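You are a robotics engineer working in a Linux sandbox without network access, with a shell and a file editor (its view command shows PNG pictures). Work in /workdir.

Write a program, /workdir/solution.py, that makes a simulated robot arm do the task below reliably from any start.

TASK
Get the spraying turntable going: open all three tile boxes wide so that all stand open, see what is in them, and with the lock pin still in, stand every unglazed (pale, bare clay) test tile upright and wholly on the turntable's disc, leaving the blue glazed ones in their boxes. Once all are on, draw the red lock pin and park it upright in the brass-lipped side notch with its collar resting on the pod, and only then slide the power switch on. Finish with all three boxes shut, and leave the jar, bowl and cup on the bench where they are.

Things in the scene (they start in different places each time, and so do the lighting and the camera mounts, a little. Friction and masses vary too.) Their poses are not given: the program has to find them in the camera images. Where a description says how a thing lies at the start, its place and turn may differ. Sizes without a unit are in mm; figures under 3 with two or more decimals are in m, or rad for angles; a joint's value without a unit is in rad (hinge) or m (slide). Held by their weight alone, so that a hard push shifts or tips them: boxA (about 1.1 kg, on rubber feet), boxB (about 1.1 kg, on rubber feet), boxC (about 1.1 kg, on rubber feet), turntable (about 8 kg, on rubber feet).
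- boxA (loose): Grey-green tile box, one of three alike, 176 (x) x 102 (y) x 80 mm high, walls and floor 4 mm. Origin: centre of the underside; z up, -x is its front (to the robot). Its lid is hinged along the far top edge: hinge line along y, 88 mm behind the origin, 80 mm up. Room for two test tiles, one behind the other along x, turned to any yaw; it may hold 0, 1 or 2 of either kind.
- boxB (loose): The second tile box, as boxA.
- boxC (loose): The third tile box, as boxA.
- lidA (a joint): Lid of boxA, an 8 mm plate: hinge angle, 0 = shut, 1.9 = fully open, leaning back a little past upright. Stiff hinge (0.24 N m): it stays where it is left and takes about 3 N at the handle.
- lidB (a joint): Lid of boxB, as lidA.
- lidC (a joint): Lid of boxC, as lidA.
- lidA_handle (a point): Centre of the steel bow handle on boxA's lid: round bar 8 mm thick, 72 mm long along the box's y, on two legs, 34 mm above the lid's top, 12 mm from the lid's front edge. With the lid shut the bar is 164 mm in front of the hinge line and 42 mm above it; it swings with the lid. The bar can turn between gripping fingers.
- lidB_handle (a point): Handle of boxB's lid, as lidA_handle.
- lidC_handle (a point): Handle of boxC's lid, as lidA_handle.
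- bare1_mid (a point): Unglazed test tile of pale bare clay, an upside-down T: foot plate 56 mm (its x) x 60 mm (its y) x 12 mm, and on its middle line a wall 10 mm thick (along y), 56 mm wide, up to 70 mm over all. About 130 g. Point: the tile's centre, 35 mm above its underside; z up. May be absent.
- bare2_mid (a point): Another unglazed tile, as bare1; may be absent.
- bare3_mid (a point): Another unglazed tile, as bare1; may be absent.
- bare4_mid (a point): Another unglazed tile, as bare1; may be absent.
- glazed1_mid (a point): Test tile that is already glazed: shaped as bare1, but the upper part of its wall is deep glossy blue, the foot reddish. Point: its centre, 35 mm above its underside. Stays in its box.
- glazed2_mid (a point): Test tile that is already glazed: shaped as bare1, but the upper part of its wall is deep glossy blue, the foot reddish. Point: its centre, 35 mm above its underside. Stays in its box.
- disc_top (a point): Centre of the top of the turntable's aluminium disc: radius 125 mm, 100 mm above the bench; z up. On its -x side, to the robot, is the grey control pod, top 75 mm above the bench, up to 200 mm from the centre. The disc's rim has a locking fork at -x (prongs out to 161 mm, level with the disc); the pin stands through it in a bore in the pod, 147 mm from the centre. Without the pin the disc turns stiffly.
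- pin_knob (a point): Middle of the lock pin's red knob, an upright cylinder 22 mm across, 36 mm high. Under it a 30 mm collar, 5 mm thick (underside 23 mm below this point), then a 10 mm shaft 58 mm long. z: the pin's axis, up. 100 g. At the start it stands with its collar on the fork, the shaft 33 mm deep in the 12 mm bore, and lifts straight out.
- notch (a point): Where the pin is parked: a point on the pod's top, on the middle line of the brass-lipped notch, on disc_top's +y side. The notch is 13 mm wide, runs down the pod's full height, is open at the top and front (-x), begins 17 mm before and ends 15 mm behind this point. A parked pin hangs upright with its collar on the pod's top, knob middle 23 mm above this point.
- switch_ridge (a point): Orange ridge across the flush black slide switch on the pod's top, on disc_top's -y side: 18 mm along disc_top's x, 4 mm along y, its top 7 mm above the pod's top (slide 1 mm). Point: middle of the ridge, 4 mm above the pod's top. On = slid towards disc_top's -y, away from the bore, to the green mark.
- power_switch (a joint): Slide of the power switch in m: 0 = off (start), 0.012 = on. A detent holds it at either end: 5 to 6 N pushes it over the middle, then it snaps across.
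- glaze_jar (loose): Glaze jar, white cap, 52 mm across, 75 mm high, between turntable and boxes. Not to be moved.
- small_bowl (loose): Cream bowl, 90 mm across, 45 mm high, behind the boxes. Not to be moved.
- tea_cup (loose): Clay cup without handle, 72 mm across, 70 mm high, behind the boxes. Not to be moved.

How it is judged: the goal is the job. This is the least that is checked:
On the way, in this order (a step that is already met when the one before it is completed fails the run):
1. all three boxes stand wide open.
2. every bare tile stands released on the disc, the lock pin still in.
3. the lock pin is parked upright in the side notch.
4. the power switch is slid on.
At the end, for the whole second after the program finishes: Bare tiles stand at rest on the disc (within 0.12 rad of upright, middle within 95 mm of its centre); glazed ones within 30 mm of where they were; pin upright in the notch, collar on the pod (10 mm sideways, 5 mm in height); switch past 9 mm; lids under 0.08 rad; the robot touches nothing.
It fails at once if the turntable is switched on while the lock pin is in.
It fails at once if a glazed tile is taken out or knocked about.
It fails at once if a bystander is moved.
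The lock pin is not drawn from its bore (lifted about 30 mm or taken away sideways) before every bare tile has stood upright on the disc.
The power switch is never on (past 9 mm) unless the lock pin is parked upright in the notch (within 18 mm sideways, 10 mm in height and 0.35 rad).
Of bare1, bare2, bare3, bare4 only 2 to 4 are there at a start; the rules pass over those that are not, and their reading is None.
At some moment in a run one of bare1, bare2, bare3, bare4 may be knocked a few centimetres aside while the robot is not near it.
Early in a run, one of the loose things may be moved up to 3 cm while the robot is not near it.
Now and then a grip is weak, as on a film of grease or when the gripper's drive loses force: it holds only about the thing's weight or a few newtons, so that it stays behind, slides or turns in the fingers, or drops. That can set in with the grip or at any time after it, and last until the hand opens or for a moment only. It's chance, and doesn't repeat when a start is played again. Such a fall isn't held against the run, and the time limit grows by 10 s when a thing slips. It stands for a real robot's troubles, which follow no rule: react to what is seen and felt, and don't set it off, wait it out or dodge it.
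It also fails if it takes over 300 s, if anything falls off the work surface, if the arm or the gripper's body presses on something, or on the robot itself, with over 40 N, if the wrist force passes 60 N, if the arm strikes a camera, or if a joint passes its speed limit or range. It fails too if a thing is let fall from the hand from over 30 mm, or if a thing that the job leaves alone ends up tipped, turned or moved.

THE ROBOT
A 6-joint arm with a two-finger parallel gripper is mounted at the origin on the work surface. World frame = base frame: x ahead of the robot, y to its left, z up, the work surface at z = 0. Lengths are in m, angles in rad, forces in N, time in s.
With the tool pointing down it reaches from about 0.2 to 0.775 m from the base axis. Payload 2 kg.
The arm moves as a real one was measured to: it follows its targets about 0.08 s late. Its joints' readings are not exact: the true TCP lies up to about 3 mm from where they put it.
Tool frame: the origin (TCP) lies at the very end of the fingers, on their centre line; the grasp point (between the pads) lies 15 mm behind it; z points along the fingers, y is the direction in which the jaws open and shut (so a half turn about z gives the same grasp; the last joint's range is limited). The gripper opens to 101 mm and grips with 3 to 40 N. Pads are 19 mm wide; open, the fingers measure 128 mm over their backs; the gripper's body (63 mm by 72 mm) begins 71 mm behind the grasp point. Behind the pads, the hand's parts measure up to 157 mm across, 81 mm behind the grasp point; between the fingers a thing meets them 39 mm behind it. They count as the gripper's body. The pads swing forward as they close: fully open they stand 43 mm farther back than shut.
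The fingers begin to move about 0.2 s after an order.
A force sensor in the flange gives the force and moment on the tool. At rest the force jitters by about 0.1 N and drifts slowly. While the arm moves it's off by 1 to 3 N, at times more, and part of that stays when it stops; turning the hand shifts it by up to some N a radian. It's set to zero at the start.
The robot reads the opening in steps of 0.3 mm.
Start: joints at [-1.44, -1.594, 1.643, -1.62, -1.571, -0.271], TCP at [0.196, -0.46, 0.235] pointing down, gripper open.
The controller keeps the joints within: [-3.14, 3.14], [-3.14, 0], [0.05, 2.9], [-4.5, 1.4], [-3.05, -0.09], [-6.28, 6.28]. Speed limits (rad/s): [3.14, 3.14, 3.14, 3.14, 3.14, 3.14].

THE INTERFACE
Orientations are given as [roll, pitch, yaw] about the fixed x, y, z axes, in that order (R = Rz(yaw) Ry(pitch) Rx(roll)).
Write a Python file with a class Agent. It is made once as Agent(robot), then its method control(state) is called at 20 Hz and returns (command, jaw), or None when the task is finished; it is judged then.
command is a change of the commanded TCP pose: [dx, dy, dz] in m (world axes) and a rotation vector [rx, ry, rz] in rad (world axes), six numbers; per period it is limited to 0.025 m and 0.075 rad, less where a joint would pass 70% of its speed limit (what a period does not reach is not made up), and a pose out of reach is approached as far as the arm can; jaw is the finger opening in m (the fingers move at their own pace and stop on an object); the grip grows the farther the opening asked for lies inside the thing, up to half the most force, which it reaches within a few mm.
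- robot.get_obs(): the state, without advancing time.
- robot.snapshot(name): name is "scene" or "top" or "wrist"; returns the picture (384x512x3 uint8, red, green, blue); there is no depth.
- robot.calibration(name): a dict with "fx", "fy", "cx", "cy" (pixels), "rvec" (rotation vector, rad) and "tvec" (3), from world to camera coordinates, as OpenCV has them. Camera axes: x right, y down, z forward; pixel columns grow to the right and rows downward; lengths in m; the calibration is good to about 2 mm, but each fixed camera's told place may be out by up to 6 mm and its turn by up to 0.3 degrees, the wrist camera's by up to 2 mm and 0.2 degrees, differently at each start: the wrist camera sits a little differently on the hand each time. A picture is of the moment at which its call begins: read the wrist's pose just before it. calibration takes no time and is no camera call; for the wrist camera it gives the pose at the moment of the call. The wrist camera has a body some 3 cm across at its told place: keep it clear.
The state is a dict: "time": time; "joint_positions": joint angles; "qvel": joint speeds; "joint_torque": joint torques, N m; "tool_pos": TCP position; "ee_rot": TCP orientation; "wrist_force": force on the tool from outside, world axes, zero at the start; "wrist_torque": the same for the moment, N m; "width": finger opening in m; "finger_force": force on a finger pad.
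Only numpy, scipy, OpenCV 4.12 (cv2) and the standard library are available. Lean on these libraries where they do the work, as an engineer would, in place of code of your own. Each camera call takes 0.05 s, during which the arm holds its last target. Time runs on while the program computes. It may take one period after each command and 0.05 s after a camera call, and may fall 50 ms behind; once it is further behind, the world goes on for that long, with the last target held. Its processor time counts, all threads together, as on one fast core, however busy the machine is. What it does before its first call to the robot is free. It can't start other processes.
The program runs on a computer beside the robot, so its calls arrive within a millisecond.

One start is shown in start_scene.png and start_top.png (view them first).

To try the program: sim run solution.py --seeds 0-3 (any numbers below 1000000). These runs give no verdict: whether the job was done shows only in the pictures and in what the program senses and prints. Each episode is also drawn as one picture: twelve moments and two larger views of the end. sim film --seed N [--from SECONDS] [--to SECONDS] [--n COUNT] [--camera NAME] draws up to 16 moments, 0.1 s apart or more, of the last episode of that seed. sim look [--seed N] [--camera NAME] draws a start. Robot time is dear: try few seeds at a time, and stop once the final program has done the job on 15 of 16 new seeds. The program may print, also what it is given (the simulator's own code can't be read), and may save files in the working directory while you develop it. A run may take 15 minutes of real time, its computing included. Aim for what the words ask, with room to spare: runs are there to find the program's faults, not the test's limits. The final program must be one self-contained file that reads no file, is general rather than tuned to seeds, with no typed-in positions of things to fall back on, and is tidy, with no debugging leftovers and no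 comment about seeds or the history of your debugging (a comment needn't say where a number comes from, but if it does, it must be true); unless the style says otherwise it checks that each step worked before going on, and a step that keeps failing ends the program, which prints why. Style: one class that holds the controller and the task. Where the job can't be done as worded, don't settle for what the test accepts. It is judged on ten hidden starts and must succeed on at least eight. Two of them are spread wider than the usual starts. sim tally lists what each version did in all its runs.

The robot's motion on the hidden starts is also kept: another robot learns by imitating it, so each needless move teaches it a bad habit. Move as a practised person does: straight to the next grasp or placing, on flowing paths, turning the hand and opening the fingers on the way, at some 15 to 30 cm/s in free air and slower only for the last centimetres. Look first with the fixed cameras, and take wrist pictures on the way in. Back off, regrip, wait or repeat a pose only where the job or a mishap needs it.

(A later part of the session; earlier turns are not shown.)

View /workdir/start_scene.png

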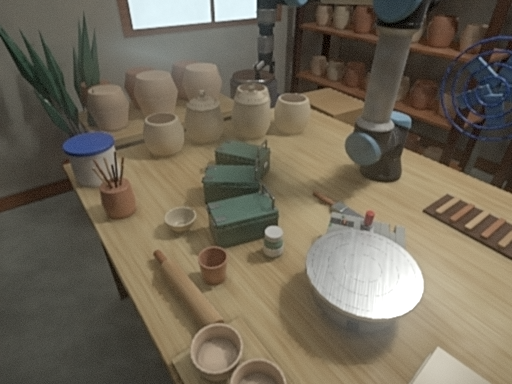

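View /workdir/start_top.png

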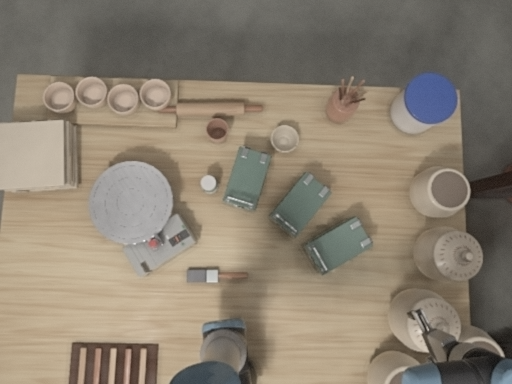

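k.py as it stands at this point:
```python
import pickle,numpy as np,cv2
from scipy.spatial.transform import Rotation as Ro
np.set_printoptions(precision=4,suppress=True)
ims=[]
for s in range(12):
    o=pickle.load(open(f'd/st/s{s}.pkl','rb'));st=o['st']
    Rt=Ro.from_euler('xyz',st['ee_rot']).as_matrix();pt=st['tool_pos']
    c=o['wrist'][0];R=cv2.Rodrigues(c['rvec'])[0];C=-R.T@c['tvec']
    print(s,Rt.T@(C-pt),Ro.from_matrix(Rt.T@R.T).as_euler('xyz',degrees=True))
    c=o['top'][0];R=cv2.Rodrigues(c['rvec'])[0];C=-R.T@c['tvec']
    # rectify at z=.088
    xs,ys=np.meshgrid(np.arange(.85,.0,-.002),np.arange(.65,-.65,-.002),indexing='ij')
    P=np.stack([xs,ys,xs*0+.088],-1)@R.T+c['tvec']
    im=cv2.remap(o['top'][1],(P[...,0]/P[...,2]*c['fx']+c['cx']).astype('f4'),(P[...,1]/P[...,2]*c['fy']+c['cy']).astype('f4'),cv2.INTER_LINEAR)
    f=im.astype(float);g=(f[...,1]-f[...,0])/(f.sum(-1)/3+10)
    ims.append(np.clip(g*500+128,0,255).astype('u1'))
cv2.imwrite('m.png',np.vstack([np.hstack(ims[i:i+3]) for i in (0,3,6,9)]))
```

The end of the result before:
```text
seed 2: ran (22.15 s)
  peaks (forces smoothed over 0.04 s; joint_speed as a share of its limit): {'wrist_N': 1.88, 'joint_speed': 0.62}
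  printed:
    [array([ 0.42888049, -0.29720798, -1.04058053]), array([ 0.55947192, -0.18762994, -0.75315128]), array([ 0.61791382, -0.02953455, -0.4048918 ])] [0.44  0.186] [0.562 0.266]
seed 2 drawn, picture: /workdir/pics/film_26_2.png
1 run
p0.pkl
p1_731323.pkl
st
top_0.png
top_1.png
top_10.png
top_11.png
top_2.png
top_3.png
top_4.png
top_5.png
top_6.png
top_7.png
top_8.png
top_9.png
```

```bash
cd /workdir; cat > k.py <<'E'
import pickle,numpy as np,cv2
log,pics=pickle.load(open('d/p1_731323.pkl','rb'))
def mont(ims,n,f):
    ims=ims+[ims[0]*0]*(-len(ims)%n)
    cv2.imwrite(f,np.vstack([np.hstack(ims[i:i+n]) for i in range(0,len(ims),n)])[:,:,::-1])
mont([p[3] for p in pics if p[0][:3]=='box'],3,'m.png')
mont([cv2.resize(p[3],None,fx=2,fy=2,interpolation=2) for p in pics if p[0][:3]=='pin'],2,'m2.png')
mont([p[3] for p in pics if p[0][:1]=='w' and p[1]=='wrist']+[cv2.resize(p[3][40:232,170:426],None,fx=2,fy=2,interpolation=2) for p in pics if p[0][:1]=='w' and p[1]=='scene'],5,'m3.png')
np.set_printoptions(precision=4,suppress=True,linewidth=200)
for l in log[:60]+log[-110::2]: print(round(l['time'],2),l['cmd'][:3],l['tool_pos']-l['cmd'][:3],l['wrist_force'].round(2),l['jaw'],l['width'],round(l['finger_force'],1))
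E
python3 k.py
```

View /workdir/m.png

View /workdir/m2.png

View /workdir/m3.png

```text
0.0 [ 0.1955 -0.4602  0.235 ] [0. 0. 0.] [0. 0. 0.] 0.101 0.10082 0.0
0.15 [ 0.1955 -0.4602  0.235 ] [0. 0. 0.] [-0.08  0.01  0.04] 0.04 0.10082 0.0
0.2 [ 0.196  -0.4596  0.235 ] [-0.0004 -0.0005 -0.    ] [-0.36 -0.3  -0.31] 0.04 0.10082 0.0
0.25 [ 0.1974 -0.458   0.2351] [-0.0015 -0.0018 -0.0001] [ 0.04 -1.1   0.13] 0.04 0.10082 0.0
0.3 [ 0.1998 -0.4552  0.2353] [-0.0029 -0.0033 -0.0003] [-0.77 -0.82 -0.4 ] 0.04 0.10082 0.0
0.35 [ 0.203  -0.4514  0.2356] [-0.0043 -0.005  -0.0004] [-1.13 -1.37 -0.35] 0.04 0.098264 0.0
0.4 [ 0.2072 -0.4465  0.2359] [-0.0057 -0.0066 -0.0006] [-1.13 -1.11 -0.53] 0.04 0.094572 0.0
0.45 [ 0.2124 -0.4404  0.2363] [-0.0071 -0.0083 -0.0007] [-0.52 -1.38 -0.7 ] 0.04 0.09002800000000001 0.0
0.5 [ 0.2185 -0.4333  0.2368] [-0.0085 -0.01   -0.0007] [-0.86 -1.72 -0.22] 0.04 0.084916 0.0
0.55 [ 0.2255 -0.4251  0.2373] [-0.0099 -0.0116 -0.0009] [-0.57 -0.46  0.36] 0.04 0.078668 0.0
0.6 [ 0.2334 -0.4157  0.2379] [-0.0113 -0.0133 -0.001 ] [-1.51 -1.04 -0.56] 0.04 0.071852 0.0
0.65 [ 0.2423 -0.4054  0.2386] [-0.0126 -0.0149 -0.001 ] [-1.94 -0.27  0.03] 0.04 0.064184 0.0
0.7 [ 0.2513 -0.3947  0.2393] [-0.0133 -0.0158 -0.0011] [ 0.48 -0.59  0.38] 0.04 0.055948000000000005 0.0
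0.75 [ 0.2604 -0.3841  0.24  ] [-0.0135 -0.016  -0.0011] [-0.06 -1.57 -0.64] 0.04 0.047144000000000005 0.0
0.8 [ 0.2695 -0.3735  0.2407] [-0.0135 -0.0161 -0.0011] [-1.14 -0.98  1.52] 0.04 0.040328 0.0
0.85 [ 0.2786 -0.3628  0.2414] [-0.0135 -0.0161 -0.001 ] [-0.63 -0.94  0.11] 0.04 0.040044 0.0
0.9 [ 0.2876 -0.3522  0.2421] [-0.0135 -0.0161 -0.001 ] [-0.31 -2.18  0.41] 0.04 0.040044 0.0
0.95 [ 0.2967 -0.3415  0.2428] [-0.0135 -0.0161 -0.001 ] [-1.06 -0.87  0.48] 0.04 0.040044 0.0
1.0 [ 0.3058 -0.3309  0.2435] [-0.0135 -0.0161 -0.001 ] [-1.07 -0.36  1.01] 0.04 0.040044 0.0
1.05 [ 0.3149 -0.3203  0.2442] [-0.0135 -0.0161 -0.001 ] [-0.82 -1.74  0.23] 0.04 0.040044 0.0
1.1 [ 0.3239 -0.3096  0.2449] [-0.0135 -0.0161 -0.001 ] [-0.95 -1.63  0.32] 0.04 0.040044 0.0
1.15 [ 0.333  -0.299   0.2456] [-0.0135 -0.0161 -0.001 ] [-1.56 -2.1   1.51] 0.04 0.040044 0.0
1.2 [ 0.3421 -0.2884  0.2463] [-0.0135 -0.0161 -0.001 ] [-2.52 -1.29 -0.37] 0.04 0.040044 0.0
1.25 [ 0.3511 -0.2778  0.247 ] [-0.0134 -0.016  -0.001 ] [-1.53 -1.8  -0.82] 0.04 0.040044 0.0
1.3 [ 0.3593 -0.2682  0.2476] [-0.0127 -0.0151 -0.0009] [-1.21 -2.55 -0.42] 0.04 0.040044 0.0
1.35 [ 0.3665 -0.2597  0.2482] [-0.0115 -0.0137 -0.0008] [-2.43 -1.12 -1.27] 0.04 0.040044 0.0
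1.4 [ 0.3728 -0.2523  0.2486] [-0.0101 -0.012  -0.0007] [-0.4  -1.89 -1.46] 0.04 0.040044 0.0
1.45 [ 0.3782 -0.246   0.2476] [-0.0086 -0.0104  0.0007] [-1.21 -0.57 -0.74] 0.04 0.040044 0.0
1.5 [ 0.3825 -0.241   0.2446] [-0.007  -0.0085  0.0033] [-0.7  -1.36  0.  ] 0.04 0.040044 0.0
1.6 [ 0.3857 -0.2372  0.2398] [-0.0036 -0.0041  0.0048] [-2.13 -0.91  0.82] 0.04 0.040044 0.0
1.65 [ 0.3881 -0.2344  0.2333] [-0.0035 -0.0045  0.0084] [-2.04 -1.22  1.49] 0.04 0.040044 0.0
1.7 [ 0.3896 -0.2326  0.2248] [-0.0027 -0.0036  0.0115] [-1.64 -1.13  0.84] 0.04 0.040044 0.0
1.75 [ 0.3903 -0.2318  0.2164] [-0.0015 -0.0021  0.0125] [-1.41 -1.6   0.22] 0.04 0.040044 0.0
1.8 [ 0.3904 -0.2316  0.2087] [-0.0005 -0.0008  0.012 ] [-1.73 -0.73  0.16] 0.04 0.040044 0.0
1.85 [ 0.3904 -0.2316  0.2012] [-0.0001 -0.0002  0.0115] [-1.47 -0.58 -0.34] 0.04 0.040044 0.0
1.9 [ 0.3904 -0.2316  0.1937] [ 0.     -0.      0.0113] [-2.12 -0.91  1.53] 0.04 0.040044 0.0
1.95 [ 0.3904 -0.2316  0.1862] [ 0.     -0.      0.0113] [-2.79 -0.7   0.12] 0.04 0.040044 0.0
2.0 [ 0.3904 -0.2316  0.1787] [ 0.0001 -0.      0.0112] [-2.64 -0.07 -0.04] 0.04 0.040044 0.0
2.1 [ 0.3904 -0.2316  0.1713] [-0.0002  0.0002  0.0076] [-1.83 -0.86  0.91] 0.04 0.040044 0.0
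2.15 [ 0.3904 -0.2316  0.1656] [ 0.0001 -0.0001  0.0088] [-1.96 -1.36  0.69] 0.04 0.040044 0.0
2.2 [ 0.3904 -0.2316  0.1619] [ 0.     -0.      0.0068] [-2.23 -0.42 -0.55] 0.04 0.040044 0.0
2.25 [ 0.3904 -0.2316  0.1604] [-0.0001  0.0001  0.0038] [-2.74 -1.   -0.4 ] 0.04 0.040044 0.0
2.3 [ 0.3904 -0.2316  0.16  ] [-0.0002  0.0002  0.0014] [-1.53 -0.86 -0.27] 0.04 0.040044 0.0
2.35 [ 0.3904 -0.2316  0.16  ] [-0.0001  0.0001  0.0003] [-1.77 -0.66  0.14] 0.04 0.040044 0.0
2.4 [ 0.3904 -0.2316  0.16  ] [-0.0001  0.0001  0.    ] [-1.66 -1.03  0.59] 0.04 0.040044 0.0
2.45 [ 0.3904 -0.2316  0.16  ] [-0.  0. -0.] [-1.55 -1.02  0.48] 0.04 0.040044 0.0
2.5 [ 0.3904 -0.2316  0.16  ] [-0.  0. -0.] [-1.78 -1.    0.29] 0.04 0.040044 0.0
2.55 [ 0.3904 -0.2316  0.16  ] [-0.  0. -0.] [-1.59 -1.04  0.18] 0.04 0.040044 0.0
2.6 [ 0.3904 -0.2316  0.16  ] [ 0.  0. -0.] [-1.6  -1.17  0.35] 0.04 0.040044 0.0
2.65 [ 0.3904 -0.2316  0.16  ] [ 0.  0. -0.] [-1.58 -0.9   0.28] 0.04 0.040044 0.0
2.7 [ 0.3904 -0.2316  0.16  ] [ 0.  0. -0.] [-1.8  -1.14  0.58] 0.04 0.040044 0.0
2.8 [ 0.3911 -0.2311  0.1605] [-0.0006 -0.0005 -0.0005] [-2.02 -0.98  0.08] 0.04 0.040044 0.0
2.85 [ 0.3929 -0.2295  0.162 ] [-0.002  -0.0016 -0.0016] [-2.65 -1.19 -0.42] 0.04 0.040044 0.0
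2.9 [ 0.396  -0.2269  0.1644] [-0.0038 -0.0031 -0.003 ] [-2.99 -0.94 -1.06] 0.04 0.040044 0.0
2.95 [ 0.4004 -0.2233  0.1679] [-0.0057 -0.0047 -0.0045] [-2.74 -2.05 -0.52] 0.04 0.040044 0.0
3.0 [ 0.406  -0.2185  0.1723] [-0.0076 -0.0063 -0.0061] [-2.41 -2.13 -0.08] 0.04 0.040044 0.0
3.05 [ 0.4128 -0.2128  0.1777] [-0.0094 -0.0079 -0.0075] [-2.57 -2.7  -0.42] 0.04 0.040044 0.0
3.1 [ 0.4208 -0.206   0.1841] [-0.0113 -0.0095 -0.009 ] [-2.21 -1.24 -1.23] 0.04 0.040044 0.0
3.15 [ 0.4299 -0.1983  0.1913] [-0.0129 -0.011  -0.0102] [-1.6  -2.14  0.25] 0.04 0.040044 0.0
3.2 [ 0.4391 -0.1906  0.1985] [-0.0136 -0.0116 -0.0108] [-2.74 -1.8  -0.06] 0.04 0.040044 0.0
14.9 [0.559  0.2614 0.2464] [-0.0174 -0.0112 -0.0037] [-1.47  1.59 -0.15] 0.04 0.040044 0.0
15.0 [0.5822 0.276  0.2516] [-0.0173 -0.0111 -0.0037] [-2.28  1.41  0.08] 0.04 0.040044 0.0
15.1 [0.6012 0.2881 0.2558] [-0.014 -0.009 -0.003] [-2.36  3.29  0.38] 0.04 0.040044 0.0
15.2 [0.6136 0.296  0.2586] [-0.0092 -0.0059 -0.0022] [ 0.06  3.46 -0.5 ] 0.04 0.040044 0.0
15.3 [0.6194 0.2996 0.2599] [-0.0042 -0.0027 -0.0012] [-0.79  2.66  0.46] 0.04 0.040044 0.0
15.4 [0.62 0.3  0.26] [-0.0005 -0.0004 -0.0004] [-0.64  1.87  0.71] 0 0.040044 0.0
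15.5 [0.62 0.3  0.26] [ 0.      0.     -0.0002] [-1.37  2.09  0.64] 0 0.040044 0.0
15.6 [0.62 0.3  0.26] [ 0.      0.     -0.0001] [-1.63  1.86  0.34] 0 0.034932000000000005 0.0
15.7 [0.62 0.3  0.26] [ 0.  0. -0.] [-1.27  1.89  0.46] 0 0.022152 0.0
15.8 [0.62 0.3  0.26] [-0.  0. -0.] [-1.31  1.95  0.49] 0 0.009656000000000001 0.0
15.9 [0.62 0.3  0.26] [-0.  0. -0.] [-1.34  2.05  0.32] 0 0.0 0.0
16.0 [0.62 0.3  0.26] [-0.  0. -0.] [-1.62  2.    0.25] 0 -0.0 0.0
16.1 [0.62 0.3  0.26] [-0.  0. -0.] [-1.45  1.91  0.5 ] 0 -0.0 0.0
16.2 [0.62 0.3  0.26] [-0.  0. -0.] [-1.56  2.1   0.63] 0 -0.0 0.0
16.3 [0.62 0.3  0.26] [-0.  0. -0.] [-1.41  1.88  0.62] 0 -0.0 0.0
16.5 [0.62 0.3  0.26] [-0.  0. -0.] [-1.19  1.84  0.42] 0.02 -0.0 0.0
16.6 [0.62 0.3  0.26] [-0.  0. -0.] [-1.43  1.9   0.53] 0.02 -0.0 0.0
16.7 [0.62 0.3  0.26] [-0.  0. -0.] [-1.33  2.14  0.68] 0.02 0.005112 0.0
16.8 [0.62 0.3  0.26] [-0.  0. -0.] [-1.38  1.88  0.72] 0.02 0.017608000000000002 0.0
16.9 [0.62 0.3  0.26] [ 0.  0. -0.] [-1.38  1.85  0.51] 0.02 0.019880000000000002 0.0
17.0 [0.62 0.3  0.26] [-0.  0. -0.] [-1.38  1.69  0.45] 0.02 0.019880000000000002 0.0
17.1 [0.62 0.3  0.26] [-0.  0. -0.] [-1.41  1.92  0.39] 0.02 0.019880000000000002 0.0
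17.2 [0.62 0.3  0.26] [-0.  0. -0.] [-1.26  1.9   0.5 ] 0.02 0.019880000000000002 0.0
17.3 [0.62 0.3  0.26] [ 0. -0. -0.] [-1.58  1.97  0.45] 0.02 0.019880000000000002 0.0
17.4 [0.62 0.3  0.26] [-0.  0. -0.] [-1.61  1.98  0.33] 0.02 0.019880000000000002 0.0
17.6 [0.62 0.3  0.26] [-0.  0. -0.] [-1.33  1.82  0.48] 0.04 0.019880000000000002 0.0
17.7 [0.62 0.3  0.26] [-0.  0. -0.] [-1.42  1.84  0.13] 0.04 0.019880000000000002 0.0
17.8 [0.62 0.3  0.26] [-0.  0. -0.] [-1.32  1.74  0.55] 0.04 0.024992 0.0
17.9 [0.62 0.3  0.26] [-0.  0. -0.] [-1.66  2.04  0.61] 0.04 0.037772 0.0
18.0 [0.62 0.3  0.26] [-0.  0.  0.] [-1.32  1.83  0.43] 0.04 0.040044 0.0
18.1 [0.62 0.3  0.26] [-0.  0. -0.] [-1.46  1.98  0.39] 0.04 0.040044 0.0
18.2 [0.62 0.3  0.26] [-0.  0. -0.] [-1.6   1.86  0.52] 0.04 0.040044 0.0
18.3 [0.62 0.3  0.26] [-0.  0. -0.] [-1.45  1.98  0.59] 0.04 0.040044 0.0
18.4 [0.62 0.3  0.26] [-0.  0. -0.] [-1.29  2.01  0.37] 0.04 0.040044 0.0
18.5 [0.62 0.3  0.26] [-0.  0. -0.] [-1.58  2.17  0.4 ] 0.04 0.040044 0.0
18.7 [0.62 0.3  0.26] [-0.  0. -0.] [-1.45  1.71  0.47] 0.07 0.040044 0.0
18.8 [0.62 0.3  0.26] [-0.  0. -0.] [-1.33  1.86  0.51] 0.07 0.040044 0.0
18.9 [0.62 0.3  0.26] [-0.  0. -0.] [-1.52  1.96  0.58] 0.07 0.045156 0.0
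19.0 [0.62 0.3  0.26] [-0.  0. -0.] [-1.62  1.79  0.61] 0.07 0.057652 0.0
19.1 [0.62 0.3  0.26] [ 0.  0. -0.] [-1.57  1.95  0.69] 0.07 0.06958 0.0
19.2 [0.62 0.3  0.26] [-0.  0. -0.] [-1.57  1.97  0.61] 0.07 0.06986400000000001 0.0
19.3 [0.62 0.3  0.26] [-0.  0. -0.] [-1.34  2.    0.49] 0.07 0.06986400000000001 0.0
19.4 [0.62 0.3  0.26] [-0.  0. -0.] [-1.34  1.91  0.62] 0.07 0.06986400000000001 0.0
19.5 [0.62 0.3  0.26] [-0.  0. -0.] [-1.43  1.97  0.41] 0.07 0.06986400000000001 0.0
19.6 [0.62 0.3  0.26] [-0.  0. -0.] [-1.54  2.15  0.47] 0.07 0.06986400000000001 0.0
19.8 [0.62 0.3  0.26] [-0.  0. -0.] [-1.62  2.05  0.6 ] 0.101 0.06986400000000001 0.0
19.9 [0.62 0.3  0.26] [-0.  0. -0.] [-1.55  2.03  0.37] 0.101 0.06986400000000001 0.0
20.0 [0.62 0.3  0.26] [-0.  0. -0.] [-1.47  2.09  0.62] 0.101 0.074976 0.0
20.1 [0.62 0.3  0.26] [-0.  0. -0.] [-1.48  2.02  0.21] 0.101 0.08690400000000001 0.0
20.2 [0.62 0.3  0.26] [-0.  0. -0.] [-1.55  2.03  0.41] 0.101 0.096276 0.0
20.3 [0.62 0.3  0.26] [0. 0. 0.] [-1.67  1.92  0.52] 0.101 0.10082 0.0
20.4 [0.62 0.3  0.26] [ 0.  0. -0.] [-1.51  2.07  0.42] 0.101 0.10082 0.0
20.5 [0.62 0.3  0.26] [-0.  0. -0.] [-1.51  1.93  0.26] 0.101 0.10082 0.0
20.6 [0.62 0.3  0.26] [-0.  0. -0.] [-1.59  1.92  0.31] 0.101 0.10082 0.0
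20.7 [0.62 0.3  0.26] [-0.  0. -0.] [-1.59  2.01  0.29] 0.101 0.10082 0.0
```

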